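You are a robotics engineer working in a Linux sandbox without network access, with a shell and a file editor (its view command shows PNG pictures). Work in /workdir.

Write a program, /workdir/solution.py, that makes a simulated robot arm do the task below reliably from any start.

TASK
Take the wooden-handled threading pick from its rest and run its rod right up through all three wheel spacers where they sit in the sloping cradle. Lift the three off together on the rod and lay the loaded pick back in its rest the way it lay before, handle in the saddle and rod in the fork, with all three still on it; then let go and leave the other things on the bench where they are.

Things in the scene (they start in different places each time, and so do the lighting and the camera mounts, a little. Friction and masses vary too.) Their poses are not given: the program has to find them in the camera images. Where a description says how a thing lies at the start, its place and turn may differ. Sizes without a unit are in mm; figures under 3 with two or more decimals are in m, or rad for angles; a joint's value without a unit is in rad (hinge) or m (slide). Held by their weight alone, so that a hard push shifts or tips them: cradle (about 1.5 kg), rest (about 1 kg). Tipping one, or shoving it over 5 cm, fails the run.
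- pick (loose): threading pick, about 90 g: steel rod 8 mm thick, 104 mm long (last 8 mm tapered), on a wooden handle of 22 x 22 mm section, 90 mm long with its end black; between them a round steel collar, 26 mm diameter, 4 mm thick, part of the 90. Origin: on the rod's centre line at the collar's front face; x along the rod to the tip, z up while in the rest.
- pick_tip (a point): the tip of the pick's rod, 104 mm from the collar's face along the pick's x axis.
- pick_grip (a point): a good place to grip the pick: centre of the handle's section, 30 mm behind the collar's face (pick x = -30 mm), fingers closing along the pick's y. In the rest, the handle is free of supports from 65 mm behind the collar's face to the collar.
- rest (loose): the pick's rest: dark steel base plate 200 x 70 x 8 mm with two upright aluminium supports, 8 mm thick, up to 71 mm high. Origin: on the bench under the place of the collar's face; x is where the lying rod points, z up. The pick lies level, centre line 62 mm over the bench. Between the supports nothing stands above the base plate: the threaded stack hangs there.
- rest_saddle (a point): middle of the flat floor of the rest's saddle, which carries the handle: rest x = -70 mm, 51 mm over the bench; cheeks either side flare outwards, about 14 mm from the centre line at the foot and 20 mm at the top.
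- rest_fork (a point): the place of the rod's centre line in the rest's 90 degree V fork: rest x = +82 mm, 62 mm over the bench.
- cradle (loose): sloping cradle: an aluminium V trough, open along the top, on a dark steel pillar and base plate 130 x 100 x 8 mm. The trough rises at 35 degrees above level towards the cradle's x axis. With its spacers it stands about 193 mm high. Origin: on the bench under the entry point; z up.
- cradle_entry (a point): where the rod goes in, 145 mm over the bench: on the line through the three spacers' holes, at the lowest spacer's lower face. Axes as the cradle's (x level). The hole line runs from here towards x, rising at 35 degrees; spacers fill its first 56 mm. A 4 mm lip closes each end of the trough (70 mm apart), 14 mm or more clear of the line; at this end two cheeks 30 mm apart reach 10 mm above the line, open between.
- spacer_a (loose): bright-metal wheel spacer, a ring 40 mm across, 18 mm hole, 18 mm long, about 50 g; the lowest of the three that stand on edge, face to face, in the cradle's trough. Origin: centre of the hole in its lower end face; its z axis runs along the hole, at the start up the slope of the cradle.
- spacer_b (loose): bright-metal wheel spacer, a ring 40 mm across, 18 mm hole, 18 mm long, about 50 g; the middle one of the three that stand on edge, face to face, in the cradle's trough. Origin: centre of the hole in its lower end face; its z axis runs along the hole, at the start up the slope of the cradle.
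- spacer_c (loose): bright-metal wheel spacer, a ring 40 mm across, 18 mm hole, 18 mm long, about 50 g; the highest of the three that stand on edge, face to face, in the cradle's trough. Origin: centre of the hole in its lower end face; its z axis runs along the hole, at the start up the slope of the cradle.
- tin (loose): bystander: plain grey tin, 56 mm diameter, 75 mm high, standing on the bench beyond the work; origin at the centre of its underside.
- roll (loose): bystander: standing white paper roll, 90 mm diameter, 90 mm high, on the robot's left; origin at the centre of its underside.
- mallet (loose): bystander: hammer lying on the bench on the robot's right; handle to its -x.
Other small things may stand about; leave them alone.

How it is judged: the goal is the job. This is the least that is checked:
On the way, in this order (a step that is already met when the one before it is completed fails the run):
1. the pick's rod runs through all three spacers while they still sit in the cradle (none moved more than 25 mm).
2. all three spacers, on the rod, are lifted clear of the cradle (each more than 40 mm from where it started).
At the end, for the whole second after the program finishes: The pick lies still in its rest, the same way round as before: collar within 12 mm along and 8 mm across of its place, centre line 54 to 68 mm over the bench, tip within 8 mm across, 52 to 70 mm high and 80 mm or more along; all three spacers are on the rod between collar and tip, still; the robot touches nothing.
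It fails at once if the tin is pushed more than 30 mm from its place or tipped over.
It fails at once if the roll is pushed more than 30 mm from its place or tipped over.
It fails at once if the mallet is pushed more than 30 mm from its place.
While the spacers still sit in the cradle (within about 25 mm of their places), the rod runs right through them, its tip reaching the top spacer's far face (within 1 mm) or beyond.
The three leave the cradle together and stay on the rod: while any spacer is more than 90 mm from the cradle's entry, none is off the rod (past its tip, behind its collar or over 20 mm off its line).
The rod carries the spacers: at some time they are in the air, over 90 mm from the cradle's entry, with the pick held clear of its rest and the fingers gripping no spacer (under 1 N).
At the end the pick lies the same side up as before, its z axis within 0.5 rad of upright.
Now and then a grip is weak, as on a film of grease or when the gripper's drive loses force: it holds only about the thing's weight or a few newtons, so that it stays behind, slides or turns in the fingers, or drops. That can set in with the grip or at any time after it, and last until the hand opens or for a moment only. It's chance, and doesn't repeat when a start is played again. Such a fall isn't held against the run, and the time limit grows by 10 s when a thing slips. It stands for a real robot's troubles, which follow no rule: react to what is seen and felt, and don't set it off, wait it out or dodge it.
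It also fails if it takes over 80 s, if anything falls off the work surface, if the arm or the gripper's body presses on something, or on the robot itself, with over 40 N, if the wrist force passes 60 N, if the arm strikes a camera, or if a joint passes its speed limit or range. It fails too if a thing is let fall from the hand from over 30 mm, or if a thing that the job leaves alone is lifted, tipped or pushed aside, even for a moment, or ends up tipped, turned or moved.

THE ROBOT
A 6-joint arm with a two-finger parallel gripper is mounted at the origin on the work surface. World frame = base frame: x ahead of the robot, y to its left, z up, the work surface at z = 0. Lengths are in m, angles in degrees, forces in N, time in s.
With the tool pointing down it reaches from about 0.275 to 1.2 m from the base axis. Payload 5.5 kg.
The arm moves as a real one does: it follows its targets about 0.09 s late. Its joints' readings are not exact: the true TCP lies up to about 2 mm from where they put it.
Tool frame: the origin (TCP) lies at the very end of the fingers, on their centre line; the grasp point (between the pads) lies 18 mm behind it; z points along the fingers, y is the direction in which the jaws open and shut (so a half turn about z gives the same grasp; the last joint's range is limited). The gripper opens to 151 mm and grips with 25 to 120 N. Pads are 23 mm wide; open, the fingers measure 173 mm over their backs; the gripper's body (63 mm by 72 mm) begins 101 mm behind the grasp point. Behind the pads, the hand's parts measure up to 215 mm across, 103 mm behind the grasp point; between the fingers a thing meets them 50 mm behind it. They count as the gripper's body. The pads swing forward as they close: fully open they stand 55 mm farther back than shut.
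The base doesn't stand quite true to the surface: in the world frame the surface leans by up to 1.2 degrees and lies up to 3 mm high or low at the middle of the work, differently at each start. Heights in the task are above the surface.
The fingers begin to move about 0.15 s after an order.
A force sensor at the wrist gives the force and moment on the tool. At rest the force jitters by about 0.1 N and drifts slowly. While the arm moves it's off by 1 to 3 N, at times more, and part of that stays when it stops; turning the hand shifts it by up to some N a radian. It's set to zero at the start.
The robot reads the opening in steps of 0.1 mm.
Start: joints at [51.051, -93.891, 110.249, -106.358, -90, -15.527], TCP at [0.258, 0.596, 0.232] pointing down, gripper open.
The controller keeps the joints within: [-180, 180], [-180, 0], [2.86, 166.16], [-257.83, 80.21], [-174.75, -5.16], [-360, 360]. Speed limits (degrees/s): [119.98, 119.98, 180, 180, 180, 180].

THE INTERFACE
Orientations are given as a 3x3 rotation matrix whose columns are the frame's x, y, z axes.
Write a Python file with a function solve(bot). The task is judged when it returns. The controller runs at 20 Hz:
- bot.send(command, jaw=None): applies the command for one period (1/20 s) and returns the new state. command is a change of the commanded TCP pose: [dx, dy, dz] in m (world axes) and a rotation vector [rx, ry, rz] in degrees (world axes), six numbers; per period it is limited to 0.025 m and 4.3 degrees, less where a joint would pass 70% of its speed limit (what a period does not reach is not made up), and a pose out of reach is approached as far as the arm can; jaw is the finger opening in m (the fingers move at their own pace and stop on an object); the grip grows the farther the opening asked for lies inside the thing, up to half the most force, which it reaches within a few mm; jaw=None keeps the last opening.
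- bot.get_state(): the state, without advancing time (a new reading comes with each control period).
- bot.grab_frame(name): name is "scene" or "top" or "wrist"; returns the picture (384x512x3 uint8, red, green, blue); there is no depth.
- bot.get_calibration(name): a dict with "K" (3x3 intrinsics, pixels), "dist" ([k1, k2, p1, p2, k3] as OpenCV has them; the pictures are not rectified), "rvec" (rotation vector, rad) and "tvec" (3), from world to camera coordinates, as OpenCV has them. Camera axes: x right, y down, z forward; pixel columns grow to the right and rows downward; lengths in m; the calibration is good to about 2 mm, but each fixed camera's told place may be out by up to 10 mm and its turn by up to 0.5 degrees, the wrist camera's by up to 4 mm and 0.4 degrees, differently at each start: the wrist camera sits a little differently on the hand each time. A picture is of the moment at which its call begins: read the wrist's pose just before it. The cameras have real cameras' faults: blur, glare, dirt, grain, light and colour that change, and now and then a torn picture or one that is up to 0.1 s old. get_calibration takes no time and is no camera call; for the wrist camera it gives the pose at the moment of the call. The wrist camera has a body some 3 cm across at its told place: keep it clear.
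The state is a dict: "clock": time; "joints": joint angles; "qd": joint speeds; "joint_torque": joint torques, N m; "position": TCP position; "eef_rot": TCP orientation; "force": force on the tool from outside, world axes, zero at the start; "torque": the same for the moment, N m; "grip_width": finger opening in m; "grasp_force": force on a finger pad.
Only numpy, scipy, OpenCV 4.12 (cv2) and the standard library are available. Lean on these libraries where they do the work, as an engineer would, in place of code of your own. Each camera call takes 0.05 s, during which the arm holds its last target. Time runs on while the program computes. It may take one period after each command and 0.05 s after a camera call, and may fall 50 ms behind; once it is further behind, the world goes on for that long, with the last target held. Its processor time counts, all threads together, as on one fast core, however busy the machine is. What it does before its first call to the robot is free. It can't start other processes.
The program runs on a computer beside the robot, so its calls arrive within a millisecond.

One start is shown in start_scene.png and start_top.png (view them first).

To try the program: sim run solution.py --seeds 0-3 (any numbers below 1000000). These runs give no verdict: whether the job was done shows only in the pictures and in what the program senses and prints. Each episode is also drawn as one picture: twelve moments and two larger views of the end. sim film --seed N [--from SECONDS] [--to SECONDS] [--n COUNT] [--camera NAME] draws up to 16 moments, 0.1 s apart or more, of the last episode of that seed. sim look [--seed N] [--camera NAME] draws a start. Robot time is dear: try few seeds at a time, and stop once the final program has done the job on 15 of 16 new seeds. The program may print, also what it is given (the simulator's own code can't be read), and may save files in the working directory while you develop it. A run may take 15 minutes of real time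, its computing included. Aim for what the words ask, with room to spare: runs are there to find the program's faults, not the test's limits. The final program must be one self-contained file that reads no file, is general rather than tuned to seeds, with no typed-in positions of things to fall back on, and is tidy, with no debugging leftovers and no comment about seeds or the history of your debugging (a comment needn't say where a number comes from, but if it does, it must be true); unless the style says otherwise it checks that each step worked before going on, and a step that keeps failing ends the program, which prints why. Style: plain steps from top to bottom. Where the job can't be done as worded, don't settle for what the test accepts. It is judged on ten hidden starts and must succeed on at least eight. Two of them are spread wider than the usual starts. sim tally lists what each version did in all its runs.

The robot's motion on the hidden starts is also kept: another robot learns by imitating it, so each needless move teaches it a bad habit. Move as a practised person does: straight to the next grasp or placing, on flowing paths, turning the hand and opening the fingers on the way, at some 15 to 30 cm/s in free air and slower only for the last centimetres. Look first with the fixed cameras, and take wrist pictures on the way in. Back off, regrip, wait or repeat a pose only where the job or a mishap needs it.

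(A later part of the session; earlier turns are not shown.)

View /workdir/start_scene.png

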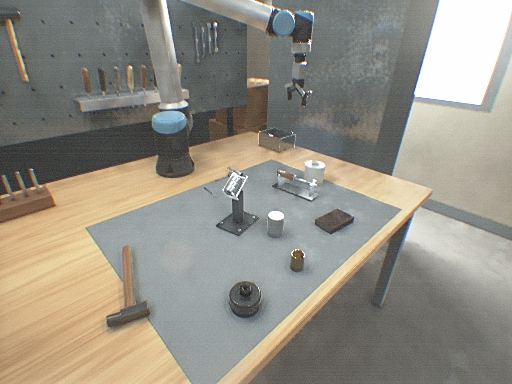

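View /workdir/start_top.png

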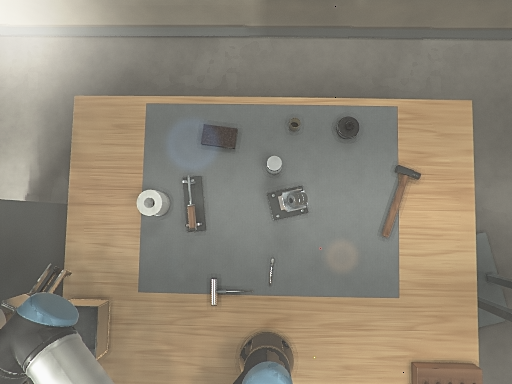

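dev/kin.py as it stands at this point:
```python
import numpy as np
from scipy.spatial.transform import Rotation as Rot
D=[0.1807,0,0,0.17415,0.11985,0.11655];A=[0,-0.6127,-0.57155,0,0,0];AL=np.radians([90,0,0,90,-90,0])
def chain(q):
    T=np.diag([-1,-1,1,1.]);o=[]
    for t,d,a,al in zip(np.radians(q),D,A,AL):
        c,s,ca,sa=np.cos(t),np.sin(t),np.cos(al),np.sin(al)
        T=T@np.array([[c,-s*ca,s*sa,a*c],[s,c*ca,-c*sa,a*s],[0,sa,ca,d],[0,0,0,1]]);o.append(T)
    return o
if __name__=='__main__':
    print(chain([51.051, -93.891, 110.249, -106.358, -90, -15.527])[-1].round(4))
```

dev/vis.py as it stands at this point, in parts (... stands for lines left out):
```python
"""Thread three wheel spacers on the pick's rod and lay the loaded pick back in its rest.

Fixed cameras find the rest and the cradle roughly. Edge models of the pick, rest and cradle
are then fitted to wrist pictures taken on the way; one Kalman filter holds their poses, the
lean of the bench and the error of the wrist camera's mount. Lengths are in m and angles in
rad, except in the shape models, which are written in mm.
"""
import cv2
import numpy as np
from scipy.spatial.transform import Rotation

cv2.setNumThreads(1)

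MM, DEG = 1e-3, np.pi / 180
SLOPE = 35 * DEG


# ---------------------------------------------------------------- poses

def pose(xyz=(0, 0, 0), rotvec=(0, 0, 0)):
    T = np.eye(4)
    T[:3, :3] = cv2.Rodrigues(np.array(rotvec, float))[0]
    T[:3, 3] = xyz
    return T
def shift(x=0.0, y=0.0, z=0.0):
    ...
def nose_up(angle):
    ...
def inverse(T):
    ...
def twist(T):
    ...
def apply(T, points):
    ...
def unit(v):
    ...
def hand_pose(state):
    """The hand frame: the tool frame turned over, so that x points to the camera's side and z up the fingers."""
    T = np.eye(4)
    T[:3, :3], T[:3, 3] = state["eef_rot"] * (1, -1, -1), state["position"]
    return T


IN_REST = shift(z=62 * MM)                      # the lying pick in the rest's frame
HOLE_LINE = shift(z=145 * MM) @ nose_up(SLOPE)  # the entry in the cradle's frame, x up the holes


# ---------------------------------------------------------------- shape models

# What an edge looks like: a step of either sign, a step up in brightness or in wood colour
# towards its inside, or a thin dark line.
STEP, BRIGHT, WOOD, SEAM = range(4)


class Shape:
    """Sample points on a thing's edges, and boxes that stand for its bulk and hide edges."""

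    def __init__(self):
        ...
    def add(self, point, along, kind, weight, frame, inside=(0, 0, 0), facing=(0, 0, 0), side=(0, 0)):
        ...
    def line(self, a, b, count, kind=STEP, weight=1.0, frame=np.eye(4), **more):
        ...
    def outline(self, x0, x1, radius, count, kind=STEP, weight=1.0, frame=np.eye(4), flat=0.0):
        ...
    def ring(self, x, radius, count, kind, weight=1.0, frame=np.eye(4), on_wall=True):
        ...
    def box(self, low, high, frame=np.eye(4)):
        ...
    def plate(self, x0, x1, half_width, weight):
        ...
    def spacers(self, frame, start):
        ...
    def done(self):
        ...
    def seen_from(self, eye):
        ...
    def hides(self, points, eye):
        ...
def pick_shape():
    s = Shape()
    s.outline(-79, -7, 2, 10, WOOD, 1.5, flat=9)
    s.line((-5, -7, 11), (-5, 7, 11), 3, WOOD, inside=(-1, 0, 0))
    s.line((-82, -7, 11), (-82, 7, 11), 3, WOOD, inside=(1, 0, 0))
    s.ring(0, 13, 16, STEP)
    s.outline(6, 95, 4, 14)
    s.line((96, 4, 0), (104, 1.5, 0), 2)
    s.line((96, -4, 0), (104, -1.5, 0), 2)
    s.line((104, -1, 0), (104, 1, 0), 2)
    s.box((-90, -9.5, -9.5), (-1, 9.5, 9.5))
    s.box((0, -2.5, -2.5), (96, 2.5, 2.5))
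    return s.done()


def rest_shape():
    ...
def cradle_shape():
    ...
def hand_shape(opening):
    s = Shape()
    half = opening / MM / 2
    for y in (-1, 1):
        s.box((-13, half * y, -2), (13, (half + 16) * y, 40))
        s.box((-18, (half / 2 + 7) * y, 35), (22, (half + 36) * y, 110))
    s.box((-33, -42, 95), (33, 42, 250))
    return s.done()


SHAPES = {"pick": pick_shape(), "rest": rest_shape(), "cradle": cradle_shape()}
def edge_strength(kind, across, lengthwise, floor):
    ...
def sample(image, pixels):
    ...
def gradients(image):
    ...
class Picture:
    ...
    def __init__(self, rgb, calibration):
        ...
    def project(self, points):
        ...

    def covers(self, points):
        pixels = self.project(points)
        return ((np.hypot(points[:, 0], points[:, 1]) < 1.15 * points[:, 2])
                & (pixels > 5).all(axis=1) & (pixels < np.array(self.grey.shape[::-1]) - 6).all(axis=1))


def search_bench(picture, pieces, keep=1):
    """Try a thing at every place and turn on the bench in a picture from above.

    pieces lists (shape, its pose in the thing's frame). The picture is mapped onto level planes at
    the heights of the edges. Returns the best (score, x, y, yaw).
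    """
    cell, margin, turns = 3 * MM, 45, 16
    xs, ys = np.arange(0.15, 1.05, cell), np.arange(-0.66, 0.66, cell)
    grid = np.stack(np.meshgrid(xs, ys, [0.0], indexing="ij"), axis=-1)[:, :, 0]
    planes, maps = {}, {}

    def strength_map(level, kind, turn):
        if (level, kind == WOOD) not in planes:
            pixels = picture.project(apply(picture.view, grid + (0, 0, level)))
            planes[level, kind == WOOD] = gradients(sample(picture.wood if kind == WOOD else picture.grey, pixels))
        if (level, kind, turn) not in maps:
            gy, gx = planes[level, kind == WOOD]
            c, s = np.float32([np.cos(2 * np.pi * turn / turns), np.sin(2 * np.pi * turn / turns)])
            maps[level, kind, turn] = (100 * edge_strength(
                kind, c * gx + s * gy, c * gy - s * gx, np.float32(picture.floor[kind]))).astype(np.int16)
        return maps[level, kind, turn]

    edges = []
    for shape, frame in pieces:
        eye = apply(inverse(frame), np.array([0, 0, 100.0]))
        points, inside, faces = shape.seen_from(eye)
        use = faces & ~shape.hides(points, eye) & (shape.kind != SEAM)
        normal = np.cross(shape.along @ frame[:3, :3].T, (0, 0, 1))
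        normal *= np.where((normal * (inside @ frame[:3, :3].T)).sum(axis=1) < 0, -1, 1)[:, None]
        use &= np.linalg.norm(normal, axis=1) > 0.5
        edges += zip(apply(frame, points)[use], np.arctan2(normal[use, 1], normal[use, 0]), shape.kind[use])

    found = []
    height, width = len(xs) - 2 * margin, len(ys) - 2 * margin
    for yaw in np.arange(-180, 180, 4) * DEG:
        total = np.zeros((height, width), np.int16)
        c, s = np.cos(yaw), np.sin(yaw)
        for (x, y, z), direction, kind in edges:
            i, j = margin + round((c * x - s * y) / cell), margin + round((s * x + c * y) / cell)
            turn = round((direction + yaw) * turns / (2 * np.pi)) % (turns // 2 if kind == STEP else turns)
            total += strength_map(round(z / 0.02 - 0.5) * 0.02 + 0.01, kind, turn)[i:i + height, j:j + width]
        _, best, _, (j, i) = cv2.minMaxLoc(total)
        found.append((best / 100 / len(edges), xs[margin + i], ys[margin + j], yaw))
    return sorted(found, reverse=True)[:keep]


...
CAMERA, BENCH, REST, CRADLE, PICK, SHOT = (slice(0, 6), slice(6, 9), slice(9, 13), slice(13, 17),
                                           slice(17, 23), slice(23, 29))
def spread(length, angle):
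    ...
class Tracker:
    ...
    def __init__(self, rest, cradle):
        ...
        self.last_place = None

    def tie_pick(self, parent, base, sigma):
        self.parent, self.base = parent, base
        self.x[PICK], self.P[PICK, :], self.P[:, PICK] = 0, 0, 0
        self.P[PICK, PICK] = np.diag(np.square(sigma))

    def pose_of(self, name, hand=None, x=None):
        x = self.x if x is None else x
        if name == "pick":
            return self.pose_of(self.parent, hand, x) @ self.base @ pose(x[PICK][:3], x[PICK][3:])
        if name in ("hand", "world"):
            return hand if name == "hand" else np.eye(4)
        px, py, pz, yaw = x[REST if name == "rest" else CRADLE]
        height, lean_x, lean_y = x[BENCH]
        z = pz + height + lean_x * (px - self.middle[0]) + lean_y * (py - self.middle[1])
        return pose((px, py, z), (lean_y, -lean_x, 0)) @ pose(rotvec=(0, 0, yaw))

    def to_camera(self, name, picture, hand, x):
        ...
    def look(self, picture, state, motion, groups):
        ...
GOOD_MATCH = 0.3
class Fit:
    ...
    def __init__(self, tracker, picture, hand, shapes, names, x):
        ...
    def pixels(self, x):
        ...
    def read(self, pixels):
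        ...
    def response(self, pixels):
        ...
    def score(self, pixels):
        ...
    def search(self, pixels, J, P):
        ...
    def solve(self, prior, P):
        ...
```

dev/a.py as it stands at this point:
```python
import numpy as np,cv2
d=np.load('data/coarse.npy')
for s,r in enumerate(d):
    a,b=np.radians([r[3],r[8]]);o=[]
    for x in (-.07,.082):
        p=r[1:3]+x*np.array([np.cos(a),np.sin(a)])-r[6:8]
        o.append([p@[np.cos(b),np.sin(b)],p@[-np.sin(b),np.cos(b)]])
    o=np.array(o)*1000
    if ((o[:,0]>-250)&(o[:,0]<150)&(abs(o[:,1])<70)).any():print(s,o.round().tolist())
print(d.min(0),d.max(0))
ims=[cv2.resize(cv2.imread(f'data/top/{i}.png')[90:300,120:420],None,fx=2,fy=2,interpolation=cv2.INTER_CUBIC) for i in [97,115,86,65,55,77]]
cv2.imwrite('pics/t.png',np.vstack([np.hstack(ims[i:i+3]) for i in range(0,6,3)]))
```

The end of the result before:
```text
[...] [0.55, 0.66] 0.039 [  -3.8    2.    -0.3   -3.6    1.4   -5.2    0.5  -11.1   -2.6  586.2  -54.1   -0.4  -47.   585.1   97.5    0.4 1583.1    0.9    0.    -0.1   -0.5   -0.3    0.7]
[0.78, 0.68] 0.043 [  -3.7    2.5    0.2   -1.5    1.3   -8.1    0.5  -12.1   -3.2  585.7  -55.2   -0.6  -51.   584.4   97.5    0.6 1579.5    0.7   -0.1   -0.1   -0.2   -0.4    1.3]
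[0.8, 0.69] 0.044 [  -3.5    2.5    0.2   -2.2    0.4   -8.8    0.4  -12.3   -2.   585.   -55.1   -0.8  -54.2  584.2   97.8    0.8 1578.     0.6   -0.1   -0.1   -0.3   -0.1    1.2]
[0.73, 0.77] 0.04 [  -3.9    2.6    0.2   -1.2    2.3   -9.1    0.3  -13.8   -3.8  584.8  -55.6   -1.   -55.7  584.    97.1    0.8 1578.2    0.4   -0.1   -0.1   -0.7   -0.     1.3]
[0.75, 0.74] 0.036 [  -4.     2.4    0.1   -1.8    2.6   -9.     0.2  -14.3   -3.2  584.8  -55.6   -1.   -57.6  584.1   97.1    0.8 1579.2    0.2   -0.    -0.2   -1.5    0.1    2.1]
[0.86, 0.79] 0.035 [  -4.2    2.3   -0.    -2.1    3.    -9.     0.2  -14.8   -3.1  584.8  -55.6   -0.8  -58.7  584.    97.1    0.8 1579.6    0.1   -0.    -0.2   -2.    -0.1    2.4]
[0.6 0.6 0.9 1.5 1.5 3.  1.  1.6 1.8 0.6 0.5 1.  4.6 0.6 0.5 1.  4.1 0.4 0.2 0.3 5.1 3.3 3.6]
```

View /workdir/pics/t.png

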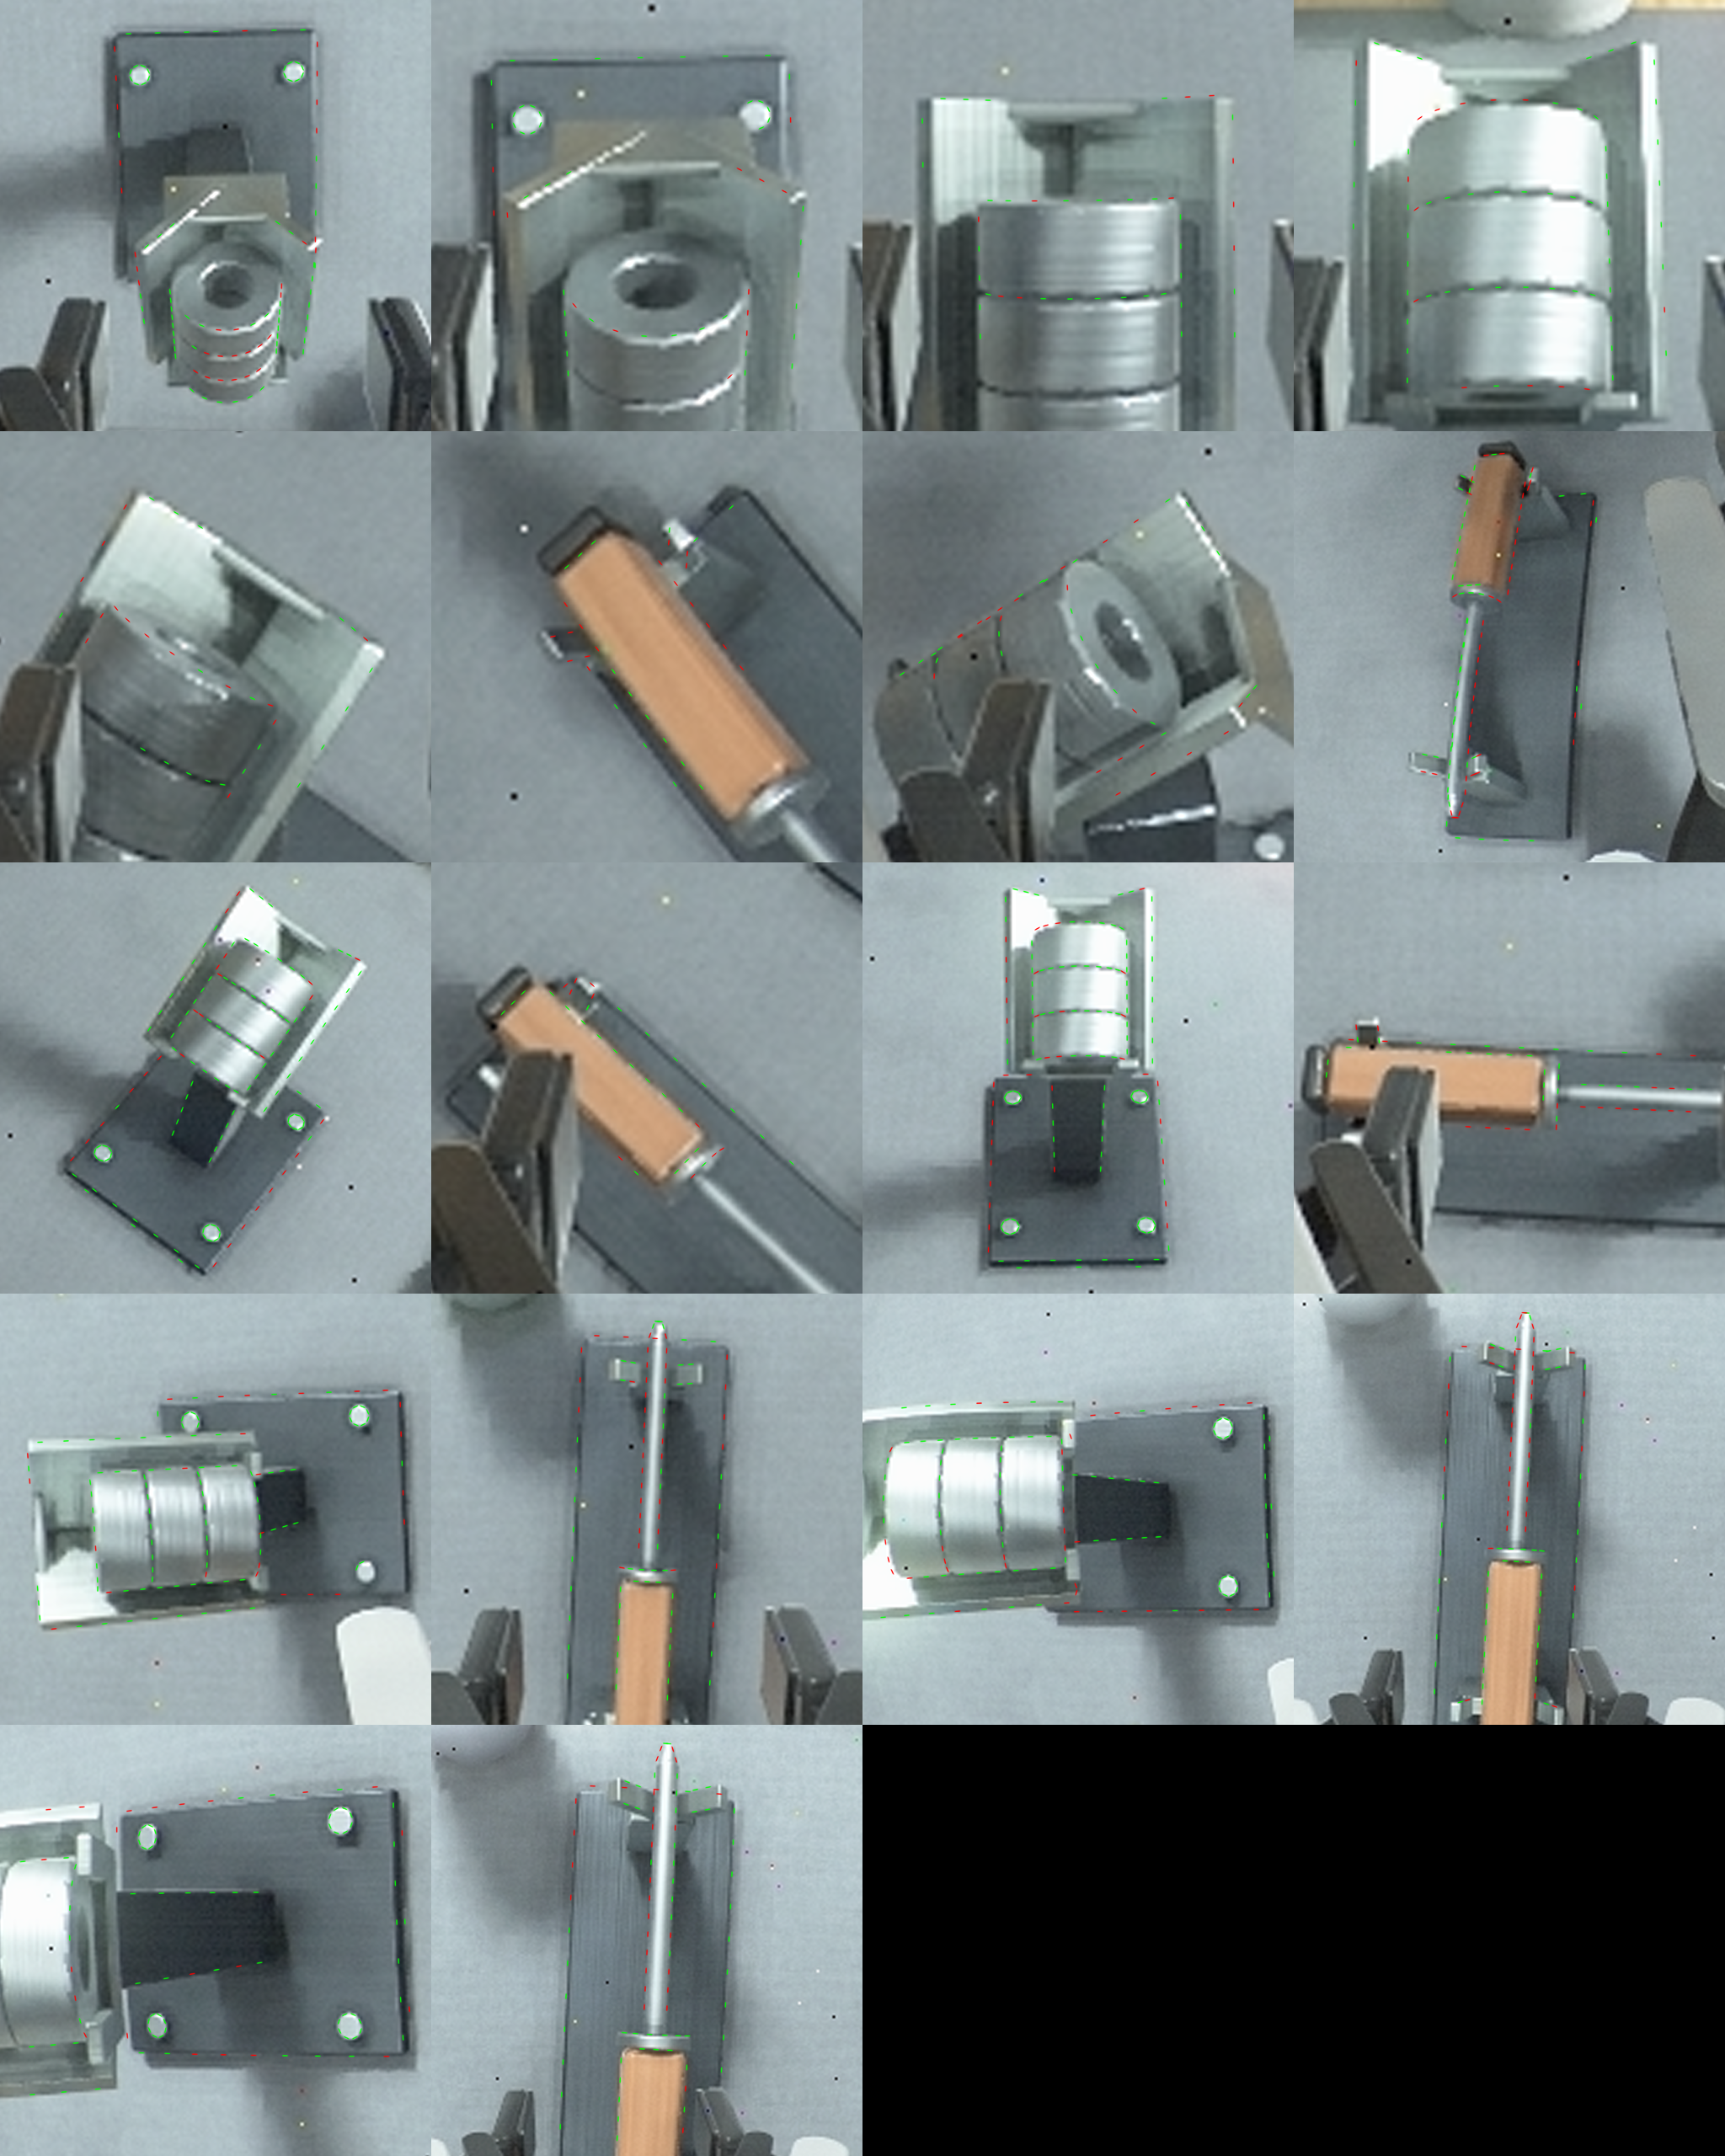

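```bash
cd /workdir; cat > dev/a.py <<'E'
import numpy as np,cv2,pickle
o=pickle.load(open('data/p1.pkl','rb'))[2:]
im=np.median([o[i]['im'] for i in (0,1,2,6,7,8,9)],axis=0).astype(np.uint8)
cv2.imwrite('pics/t.png',cv2.resize(im[180:380,150:380],None,fx=6,fy=6,interpolation=cv2.INTER_CUBIC)[...,::-1])
E
python3 dev/a.py
```

View /workdir/pics/t.png

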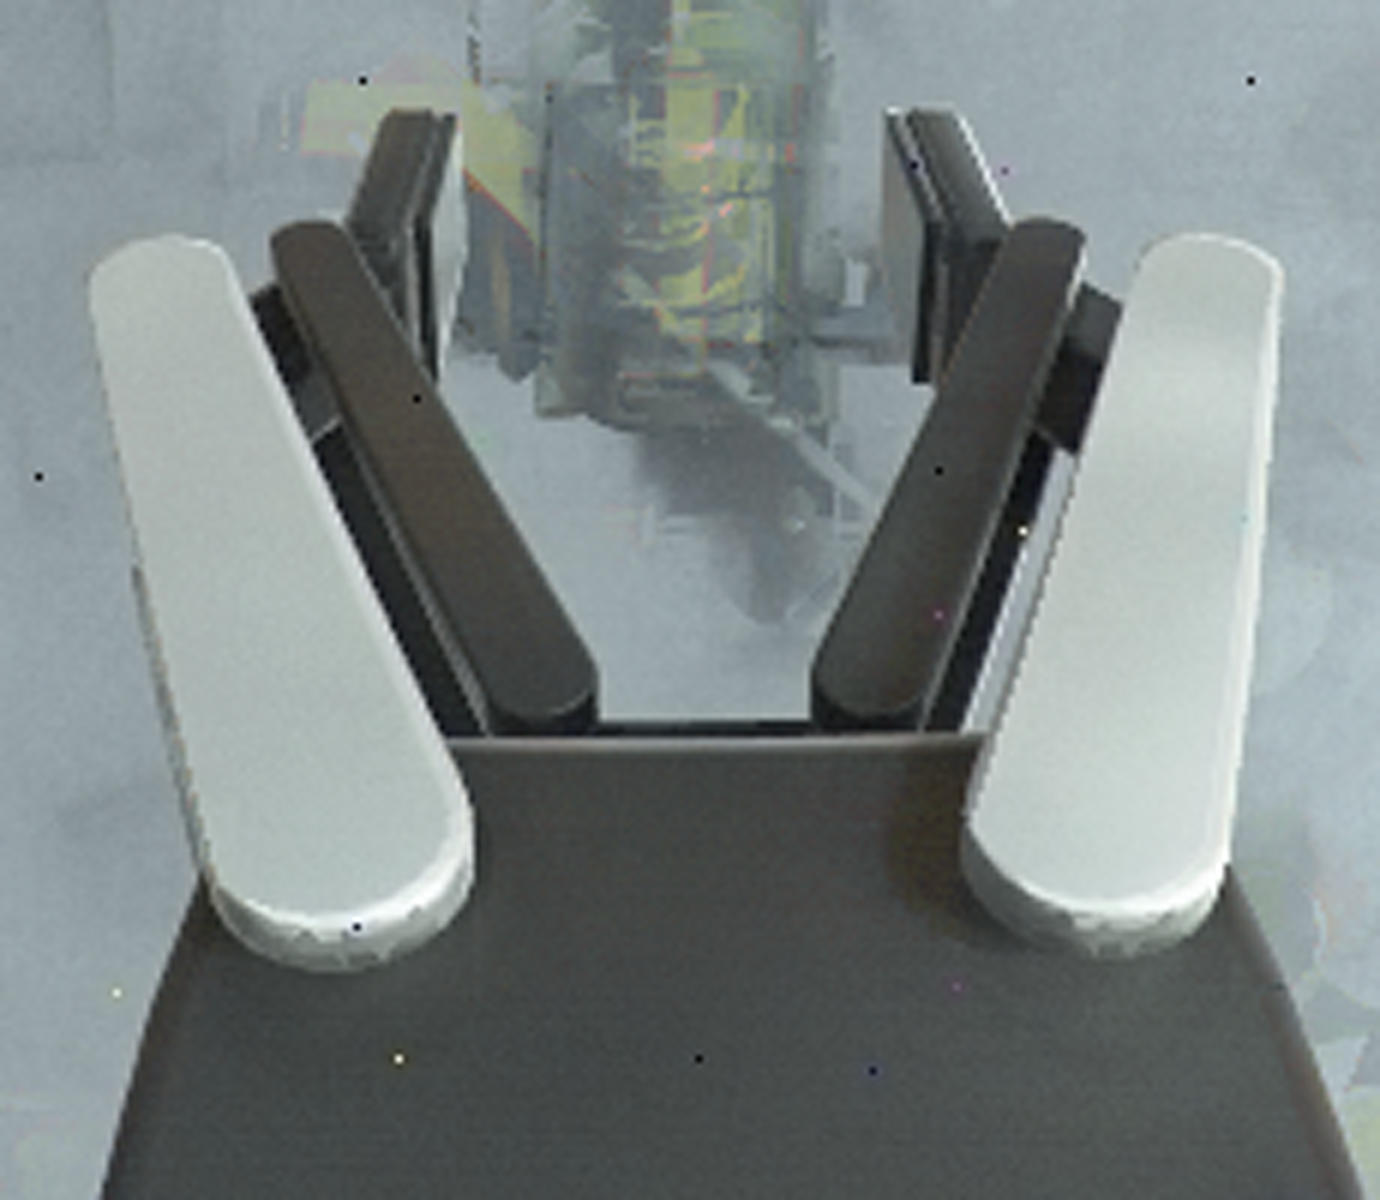

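```bash
cd /workdir; cat > dev/a.py <<'E'
import sys;sys.path.insert(0,'dev')
from vis import *
import pickle
np.set_printoptions(precision=1,suppress=True)
f=pickle.load(open('data/p1.pkl','rb'))[2];p=Picture(f['im'],f['c'])
e=np.array([-4.2,2.3,0,-2.1,3,-9])/1000
T=inverse(pose(e[:3],e[3:])@p.view@hand_pose(f['s']));print(T[:3,3]*1000)
def bp(u,x):
    u=np.array([150,180])+(np.array(u)+.5)/6-.5
    d=T[:3,:3]@np.r_[cv2.undistortPoints(u[None,None],p.K,p.dist)[0,0],1]
    return (T[:3,3]+d*(x/1000-T[0,3])/d[0])*1000
for n,x,us in [('fo',11,[(385,120),(348,210),(962,120),(1008,210)]),('pad',11.5,[(456,117),(886,112),(430,225),(922,225)]),('tip',11,[(410,109),(925,108)]),('di',15,[(445,400),(590,655),(930,400),(820,655)]),('li',21,[(250,315),(440,740),(1118,315),(985,740)]),('lo',21,[(92,310),(195,800),(1280,310),(1235,800)]),('lt',21,[(165,237),(1205,233)]),('body',15,[(700,720)]),('bs',20,[(150,1020),(110,1170),(1300,1030),(1352,1170)])]:
    print(n,[bp(u,x) for u in us])
E
python3 dev/a.py
```

```text
[100.5   4.5 223. ]
fo [array([11., 40.,  9.]), array([11. , 40.7, 37.6]), array([ 11. , -40.4,  11. ]), array([ 11. , -41. ,  39.5])]
pad [array([11.5, 29.9,  9.3]), array([ 11.5, -30. ,   9. ]), array([11.5, 29.8, 42.9]), array([ 11.5, -29.4,  44.2])]
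tip [array([11. , 36.9,  5.1]), array([ 11. , -36. ,   6.5])]
di [array([15. , 23.2, 87.4]), array([ 15. ,   8.6, 123.6]), array([ 15. , -22.9,  88.4]), array([ 15. ,  -8.9, 124. ])]
li [array([21. , 42.7, 81.7]), array([ 21. ,  18.1, 139.1]), array([ 21. , -41.9,  83.5]), array([ 21. , -18.1, 140. ])]
lo [array([21. , 59. , 80.9]), array([ 21. ,  33.4, 145.2]), array([ 21. , -58.6,  83.5]), array([ 21. , -33.4, 146.9])]
lt [array([21. , 55.6, 64.9]), array([ 21. , -56.2,  66.5])]
body [array([ 15. ,   0.5, 130.8])]
bs [array([ 20. ,  32.7, 162. ]), array([ 20. ,  32.7, 172.2]), array([ 20. , -32.4, 164.5]), array([ 20. , -32.5, 174.4])]
```

```bash
cd /workdir; python3 - <<'E'
s=open('dev/vis.py').read()
s=s.replace('''    s.box((-33, -42, 95), (33, 42, 250))''','''        if abs(opening - JAW_OPEN) < 0.3 * MM:
            s.line((11, 40.3 * y, 11), (11, 40.8 * y, 36), 5, weight=2)
            s.line((11, 33 * y, 5.8), (11, 39 * y, 5.8), 2)
            s.line((15, 23 * y, 88), (15, 8.8 * y, 123.8), 6)
            s.line((21, 42.3 * y, 82.6), (21, 18.1 * y, 139.5), 6, weight=0.5)
    s.box((-33, -42, 125), (25, 42, 250))''')
s=s.replace("SLOPE = 35 * DEG\n","SLOPE = 35 * DEG\nPERIOD = 0.05\nJAW_OPEN, JAW_SHUT = 60 * MM, 12 * MM\n")
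s=s.replace("s.outline(6, 95, 4, 14)","s.outline(6, 95, 3.3, 14, weight=0.7)")
s=s.replace("HOLE_LINE = ","GRIP = shift(x=-30 * MM)                        # the place to grip in the pick's frame\nHOLE_LINE = ")
s=s.replace("self.base @ pose(x[PICK][:3], x[PICK][3:])","self.base @ GRIP @ pose(x[PICK][:3], x[PICK][3:]) @ UNGRIP")
s=s.replace("\n\n\n# ---------------------------------------------------------------- shape models","\nUNGRIP = inverse(GRIP)\n\n\n# ---------------------------------------------------------------- shape models")
s=s.replace('''    def pose_of(self''','''    def grasp(self, hand):
        """Tie the pick to the hand. The pads centre and square it; the rest of its error carries over."""
        def in_hand(x):
            return inverse(hand) @ self.pose_of("pick", hand, x) @ GRIP

        now = in_hand(self.x)
        F = np.eye(len(self.x))
        F[PICK] = np.transpose([twist(inverse(now) @ in_hand(self.x + e)) for e in F * 1e-5]) / 1e-5
        F[PICK][1::2] = 0
        self.P = F @ self.P @ F.T
        self.P[PICK, PICK] += np.diag(np.square([0.5 * MM, 0.3 * MM, 0.5 * MM, 0.3 * DEG, 0.2 * DEG, 0.25 * DEG]))
        self.x[PICK] = 0
        self.parent = "hand"
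        self.base = shift(now[0, 3], 0, now[2, 3]) @ nose_up(np.arcsin(now[2, 0])) @ UNGRIP

    def pose_of(self''')
s=s.replace("import cv2\n","from collections import deque\n\nimport cv2\n")
s=s.replace("from scipy.spatial","from scipy.interpolate import BSpline\nfrom scipy.spatial")
s=s.replace("def search_bench(picture, pieces, keep=1):","def search_bench(picture, pieces, yaws):").replace("np.arange(-180, 180, 4) * DEG","yaws").replace("return sorted(found, reverse=True)[:keep]","return max(found)")
s+='''

# ---------------------------------------------------------------- motion

class Failure(Exception):
    """A step cannot be done."""


def as_vector(T):
    """x, y, z, yaw, pitch (nose down), roll."""
    return np.r_[T[:3, 3], Rotation.from_matrix(T[:3, :3]).as_euler("ZYX")]


def as_poses(vectors):
    T = np.zeros(vectors.shape[:-1] + (4, 4))
    T[..., :3, :3] = Rotation.from_euler("ZYX", vectors[..., 3:]).as_matrix()
    T[..., :3, 3], T[..., 3, 3] = vectors[..., :3], 1
    return T


def path_lengths(vectors):
    """Distance along a path, with turning counted as travel."""
    steps = np.diff(vectors, axis=0)
    return np.r_[0, np.cumsum(np.hypot(np.linalg.norm(steps[:, :3], axis=1), 0.2 * np.linalg.norm(steps[:, 3:], axis=1)))]


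class Arm:
    """Sends a running mean of its last targets, so that one move flows into the next."""

    def __init__(self, bot):
        self.bot, self.jaw = bot, JAW_OPEN
        self.state = self.earlier = bot.get_state()
        self.stop()

    @property
    def hand(self):
        return hand_pose(self.state)

    @property
    def target(self):
        return self.targets[-1]

    def stop(self):
        """Drop the motion still under way."""
        if not hasattr(self, "sent"):
            self.sent = self.hand
        self.targets = deque([as_vector(self.hand)] * 5, 5)

    def step(self, target=None):
        self.targets.append(self.target if target is None else target)
        new = as_poses(np.mean(self.targets, axis=0))
        turn = Rotation.from_matrix(new[:3, :3] @ self.sent[:3, :3].T).as_rotvec(degrees=True)
        self.earlier, self.state = self.state, self.bot.send(np.r_[new[:3, 3] - self.sent[:3, 3], turn], self.jaw)
        self.sent = new

    def follow(self, path, speed, first=None, last=None):
        """Run along path(), a list of vectors that may change on the way; yields the distance left."""
        lengths = path_lengths(path())
        done, total = 0.0, lengths[-1]
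        while done < total:
            pace = min(speed, (first or speed) + 3 * done, (last or speed) + 2.5 * (total - done))
            done = min(done + pace * PERIOD, total)
            self.step(np.array([np.interp(done, lengths, column) for column in path().T]))
            yield total - done

    def line(self, goal, speed, **ends):
        path = np.array([self.target, as_vector(goal)])
        return self.follow(lambda: path, speed, **ends)

    def move(self, goal, speed, **ends):
        for _ in self.line(goal, speed, **ends):
            pass

    def settle(self, periods=6):
        for _ in range(periods):
            self.step()

    def picture(self):
        """A wrist picture, the state that goes with it and the camera's speed in its own frame."""
        now, calibration = self.bot.get_state(), self.bot.get_calibration("wrist")
        picture = Picture(self.bot.grab_frame("wrist"), calibration)
        then = self.earlier
        mount = picture.view @ hand_pose(now)
        moved = twist(mount @ inverse(hand_pose(then)) @ inverse(picture.view))
        self.state = self.bot.get_state()
        return picture, now, moved / max(now["clock"] - then["clock"], PERIOD)


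ARC = BSpline([0, 0, 0, 0.5, 1, 1, 1], np.eye(4), 2)(np.linspace(0, 1, 41))
UP = np.array([0, 0, 1.0, 0, 0, 0])


def plan_arc(start, goal, tracker, body, leave=0.0, arrive=0.0, back=0.0):
    """The shortest rise-and-fall arc to goal() on which the body's points clear everything on the bench.

    leave and arrive are added to the upper control points; back leans the arrival.
    """
    def arc(end, rise, fall):
        return ARC @ np.array([start, start + UP * rise + leave, end + (UP + back) * fall + arrive, end])

    end = as_vector(goal())
    heights = np.array([(a, b) for a in np.arange(0.02, 0.27, 0.03) for b in np.arange(0.06, 0.31, 0.03)])
    paths = np.array([arc(end, *h) for h in heights])
    coarse = paths[:, ::2]
    T = as_poses(coarse.reshape(-1, 6))
    points = (T[:, None, :3, :3] @ body[..., None])[..., 0] + T[:, None, :3, 3]
    away = np.minimum(*(np.linalg.norm(T[:, :2, 3] - v[:2], axis=1) for v in (start, end)))
    floor = np.where(away > 0.07, 0.105, 0.0)[:, None] + np.zeros(len(body))
    x, y, _ = np.moveaxis(apply(inverse(tracker.pose_of("cradle")), points), -1, 0)
    floor[(x > -0.02) & (x < 0.09) & (np.abs(y) < 0.055)] = 0.215
    x, y, _ = np.moveaxis(apply(inverse(tracker.pose_of("rest")), points), -1, 0)
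    floor = np.maximum(floor, 0.085 * ((np.abs(np.abs(x - 0.006) - 0.076) < 0.02) & (np.abs(y) < 0.04) & (away[:, None] > 0.01)))
    dip = np.maximum(floor - points[..., 2], 0).reshape(len(heights), -1).max(axis=1)
    best = heights[np.argmin(30 * dip + [path_lengths(p)[-1] for p in coarse])]
    return lambda: arc(as_vector(goal()), *best)


# ---------------------------------------------------------------- the job

FAST = 0.28
FINGERS = np.array([(x, y, z) for x in (-12, 12) for y, z in ((-42, 0), (42, 0), (-62, 65), (62, 65))]) * MM
PICK_POINTS = np.array([(x, y, -12) for x in (-90, -60, -30) for y in (-11, 11)] + [(x, 0, -5) for x in (0, 35, 70, 104)]) * MM
STACK_POINTS = np.array([(x, y, z) for x in (0, 35, 70) for y, z in ((-20, -15), (0, -25), (20, -15))]) * MM
TILT = 10 * DEG
ROD = 104 * MM
DEPTHS = np.arange(-12, 93, 4) * MM


def survey(bot):
    frames = [bot.grab_frame("top") for _ in range(3)]
    picture = Picture(np.mean(frames, axis=0), bot.get_calibration("top"))
    sector = np.arange(-76, 77, 4) * DEG
    rest = search_bench(picture, [(SHAPES["rest"], np.eye(4)), (SHAPES["pick"], IN_REST)], sector)
    cradle = search_bench(picture, [(SHAPES["cradle"], np.eye(4))], sector + 90 * DEG)
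    print("survey", np.round(rest, 3), np.round(cradle, 3))
    return Tracker(rest[1:], cradle[1:])


def look(arm, tracker, *groups):
    scores = tracker.look(*arm.picture(), groups)
    print("%.2f" % arm.state["clock"], groups, np.round(scores, 2), np.round(tracker.x * 1000, 1).tolist())
    return scores


def passes(steps, marks):
    """Run a move; yield as the distance left falls below each mark."""
    marks = list(marks)
    for left in steps:
        if marks and left <= marks[0]:
            while marks and left <= marks[0]:
                marks.pop(0)
            yield left


def held(tracker):
    return tracker.pose_of("pick", np.eye(4))


def carried(tracker, *points):
    return np.vstack([FINGERS * (1, 0.6, 1)] + [apply(held(tracker), p) for p in points])


def threading_pose(tracker, depth, shallow):
    """The pick with its tip `depth` up the hole line, and `shallow` less steep than that line."""
    sink = min(0.5 * max(depth - 8 * MM, 0) * np.tan(shallow), 1.5 * MM)
    return tracker.pose_of("cradle") @ HOLE_LINE @ shift(depth, 0, -sink) @ nose_up(-shallow) @ shift(-ROD)


def plan_threading(tracker):
    shallow = np.interp(DEPTHS, [0, 0.05], [12 * DEG, 0])
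    body = np.array([(x, y, -11) for x in range(-90, 1, 6) for y in (-11, 0, 11)] +
                    [(x, y, -20) for x in (-40, -28, -15) for y in (-23, -12, 12, 23)]) * MM
    to_rest = inverse(tracker.pose_of("rest"))
    for i in reversed(range(len(DEPTHS))):
        if i + 1 < len(DEPTHS):
            shallow[i] = max(shallow[i], shallow[i + 1])
        while shallow[i] < 25 * DEG:
            x, y, z = apply(to_rest @ threading_pose(tracker, DEPTHS[i], shallow[i]), body).T
            if not ((np.abs(np.abs(x - 0.006) - 0.076) < 0.012) & (np.abs(y) < 0.031) & (z < 0.076)).any():
                break
            shallow[i] += 1 * DEG
    return shallow


def solve(bot):
    arm = Arm(bot)
    arm.step()
    tracker = survey(bot)
    grasp = lambda: tracker.pose_of("pick") @ GRIP @ nose_up(TILT) @ shift(z=-18 * MM)
    path = plan_arc(arm.target, grasp, tracker, FINGERS)
    for _ in passes(arm.follow(path, FAST, first=0.1, last=0.04), (0.25, 0.12, 0.04)):
        look(arm, tracker, ("hand",), ("rest", "pick"), ("cradle",))
    arm.settle(4)
    arm.jaw = JAW_SHUT
    arm.settle(2)
    look(arm, tracker, ("hand",), ("rest", "pick"), ("cradle",))
    while arm.state["grasp_force"] < 40:
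        arm.step()
    arm.step()
    tracker.grasp(arm.hand)
    arm.move(shift(z=0.03) @ arm.hand, 0.15, first=0.05)
    look(arm, tracker, ("pick",), ("cradle",))

    shallow = plan_threading(tracker)
    print(np.round(shallow / DEG))
    before = lambda: shift(z=0.012) @ threading_pose(tracker, -0.03, shallow[0]) @ inverse(held(tracker))
    back = np.r_[-0.25 * tracker.pose_of("cradle")[:3, 0], 0, 0, 0]
    path = plan_arc(arm.target, before, tracker, carried(tracker, PICK_POINTS), back=back)
    for _ in passes(arm.follow(path, FAST, first=0.15, last=0.08), (0.14, 0.07, 0.0)):
        look(arm, tracker, ("pick",), ("cradle",))
    arm.move(threading_pose(tracker, DEPTHS[0], shallow[0]) @ inverse(held(tracker)), 0.06)
    arm.settle(2)
    look(arm, tracker, ("pick",), ("cradle",))
    way = np.array([as_vector(threading_pose(tracker, d, a) @ inverse(held(tracker))) for d, a in zip(DEPTHS, shallow)])
    for left in arm.follow(lambda: way, 0.08, first=0.03, last=0.04):
        pass
    arm.settle(2)
    look(arm, tracker, ("pick",), ("cradle",))
    up = tracker.pose_of("cradle") @ HOLE_LINE
    arm.move(shift(*(0.045 * up[:3, 2] + 0.004 * up[:3, 0])) @ as_poses(arm.target), 0.12, first=0.04)
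    look(arm, tracker, ("pick",))

    laid = lambda: tracker.pose_of("rest") @ IN_REST
    above = lambda: shift(z=0.025) @ laid() @ GRIP @ nose_up(4 * DEG) @ UNGRIP @ inverse(held(tracker))
    path = plan_arc(arm.target, above, tracker, carried(tracker, PICK_POINTS, STACK_POINTS),
                    leave=np.array([0, 0, 0, 0, 10 * DEG, 0]), arrive=np.array([0, 0, 0, 0, -6 * DEG, 0]))
    for _ in passes(arm.follow(path, FAST, first=0.12, last=0.07), (0.07, 0.0)):
        look(arm, tracker, ("pick",), ("rest",))
    arm.move(laid() @ inverse(held(tracker)), 0.07, last=0.02)
    arm.settle(6)
    look(arm, tracker, ("pick",), ("rest",))
    arm.jaw = JAW_OPEN
    while arm.state["grip_width"] < 0.035:
        arm.step()
    tracker.tie_pick("rest", IN_REST, spread(2 * MM, 1 * DEG))
    arm.move(shift(z=0.08) @ as_poses(arm.target), 0.2, first=0.08, last=0.08)
    arm.settle()
    look(arm, tracker, ("rest", "pick"))
'''
open('solution.py','w').write(s)
E
cat > dev/wrap.txt <<'E'


# ---- development recorder
import pickle as _pk, time as _tm
_solve = solve
class _Rec:
    def __init__(s, bot): s.bot=bot; s.log=[]; s.frames=[]; s.f=open('/workdir/data/run_%d.pkl'%_tm.time_ns(),'wb')
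    def get_state(s): return s.bot.get_state()
    def get_calibration(s,n): return s.bot.get_calibration(n)
    def send(s,c,jaw=None):
        st=s.bot.send(c,_JAW(s,jaw)); _pk.dump(('s',np.array(c),jaw,st),s.f); s.f.flush(); return st
    def grab_frame(s,n):
        st=s.bot.get_state(); c=s.bot.get_calibration(n); im=s.bot.grab_frame(n)
        _pk.dump(('f',n,st,c,im),s.f); s.f.flush(); return im
def _JAW(s,jaw): return jaw
_fs=Fit.solve
def _fsolve(self,*a):
    r=_fs(self,*a)
    if hasattr(self,'fitted'): _pk.dump(('fit',list(self.points),r[0],self.fitted,self.normal,self.w,self.weight),_R.f)
    return r
Fit.solve=_fsolve
def solve(bot):
    global _R
    _R=_Rec(bot); print(_R.f.name)
    _solve(_R); _R.f.flush()
E
cat > dev/go.sh <<'E'
#!/bin/bash
cd /workdir; cat solution.py dev/wrap.txt $2 > dev/run.py; sim run dev/run.py --seeds $1
E
chmod +x dev/go.sh
cat > dev/dry.py <<'E'
# kinematic dry run: no pictures, poses from the coarse table
import sys;sys.path[:0]=['.','dev']
import solution as S;from solution import *;import kin,time
def fk(q):
    return kin.chain(q)[-1]@pose((0,0,.2825),(0,0,-np.pi/2))
class Bot:
    def __init__(s):
        s.q=np.array([51.051,-93.891,110.249,-106.358,-90,-15.527]);s.T=fk(s.q);s.t=0;s.Q=[s.q];s.Ts=[s.T];s.w=.15
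    def get_state(s):return dict(clock=s.t,position=s.T[:3,3].copy(),eef_rot=s.T[:3,:3].copy(),grip_width=max(s.w,.0204),grasp_force=56*(s.w<.02),force=np.zeros(3),torque=np.zeros(3),joints=s.q)
    def send(s,c,jaw=None):
        T=s.T.copy();T[:3,3]+=c[:3];T[:3,:3]=Rotation.from_rotvec(c[3:],degrees=True).as_matrix()@T[:3,:3];s.T=T
        for _ in range(2):
            ch=[np.eye(4)]+kin.chain(s.q);F=fk(s.q)
            J=np.array([np.r_[np.cross(A[:3,2],F[:3,3]-A[:3,3]),A[:3,2]] for A in ch[:6]]).T
            s.q=s.q+np.degrees(np.linalg.solve(J,np.r_[T[:3,3]-F[:3,3],Rotation.from_matrix(T[:3,:3]@F[:3,:3].T).as_rotvec()]))
        s.Q.append(s.q);s.Ts.append(T);s.t+=.05;s.w=jaw;return s.get_state()
if __name__=='__main__':
    d=np.load('data/coarse.npy');S.print=lambda *a:0
    S.look=lambda a,t,*g:[1]*len(g)
    for i in [1,0,2,5,30,51,55,59,67,77,79,81,93,95,109,28,44,92,111]:
        r=d[i];S.survey=lambda b:Tracker([r[1],r[2],r[3]*DEG],[r[6],r[7],r[8]*DEG])
        b=Bot();solve(b);Q=np.array(b.Q);T=np.array(b.Ts);W=T[:,:3,3]-.4*T[:,:3,2]
        print(i,round(b.t,1),'elbow',Q[:,2].max().round(),'q5',Q[:,4].min().round(),Q[:,4].max().round(),'spd',(abs(np.diff(Q,axis=0)).max(0)*20/[120,120,180,180,180,180]).round(2),'wr',np.hypot(W[:,0],W[:,1]).min().round(3),'zmax',T[60:,2,3].max().round(3))
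E
python3 dev/dry.py
```

```text
1 12.4 elbow 141.0 q5 -90.0 -56.0 spd [0.28 0.27 0.16 0.26 0.19 0.55] wr 0.429 zmax 0.157
0 14.2 elbow 143.0 q5 -92.0 -58.0 spd [0.44 0.29 0.17 0.18 0.17 0.42] wr 0.391 zmax 0.217
2 14.1 elbow 146.0 q5 -96.0 -59.0 spd [0.55 0.35 0.14 0.28 0.23 0.57] wr 0.341 zmax 0.223
5 13.8 elbow 146.0 q5 -90.0 -52.0 spd [0.29 0.24 0.09 0.2  0.14 0.43] wr 0.337 zmax 0.157
30 13.6 elbow 146.0 q5 -93.0 -62.0 spd [0.51 0.36 0.18 0.28 0.27 0.7 ] wr 0.329 zmax 0.234
51 13.2 elbow 146.0 q5 -90.0 -54.0 spd [0.41 0.22 0.12 0.2  0.11 0.36] wr 0.338 zmax 0.157
55 11.6 elbow 141.0 q5 -90.0 -46.0 spd [0.29 0.16 0.1  0.2  0.18 0.54] wr 0.436 zmax 0.157
59 11.9 elbow 142.0 q5 -90.0 -52.0 spd [0.35 0.23 0.08 0.31 0.2  0.62] wr 0.408 zmax 0.168
67 12.9 elbow 143.0 q5 -90.0 -47.0 spd [0.36 0.2  0.11 0.15 0.15 0.39] wr 0.36 zmax 0.157
77 12.4 elbow 148.0 q5 -90.0 -54.0 spd [0.32 0.31 0.11 0.21 0.21 0.62] wr 0.323 zmax 0.157
79 13.2 elbow 148.0 q5 -90.0 -48.0 spd [0.39 0.22 0.12 0.17 0.13 0.37] wr 0.327 zmax 0.157
81 13.2 elbow 147.0 q5 -90.0 -59.0 spd [0.33 0.3  0.1  0.25 0.2  0.57] wr 0.331 zmax 0.18
93 12.1 elbow 148.0 q5 -90.0 -51.0 spd [0.34 0.31 0.13 0.19 0.18 0.55] wr 0.344 zmax 0.157
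95 12.1 elbow 143.0 q5 -90.0 -55.0 spd [0.39 0.27 0.09 0.33 0.2  0.64] wr 0.374 zmax 0.157
109 11.9 elbow 144.0 q5 -90.0 -47.0 spd [0.3  0.26 0.13 0.21 0.19 0.51] wr 0.402 zmax 0.157
28 13.4 elbow 149.0 q5 -90.0 -55.0 spd [0.52 0.31 0.18 0.15 0.17 0.45] wr 0.315 zmax 0.197
44 14.1 elbow 148.0 q5 -96.0 -62.0 spd [0.58 0.33 0.21 0.25 0.25 0.63] wr 0.322 zmax 0.235
92 14.5 elbow 147.0 q5 -90.0 -55.0 spd [0.39 0.25 0.11 0.22 0.12 0.37] wr 0.307 zmax 0.157
111 13.6 elbow 148.0 q5 -90.0 -65.0 spd [0.54 0.34 0.18 0.27 0.17 0.57] wr 0.321 zmax 0.235
```

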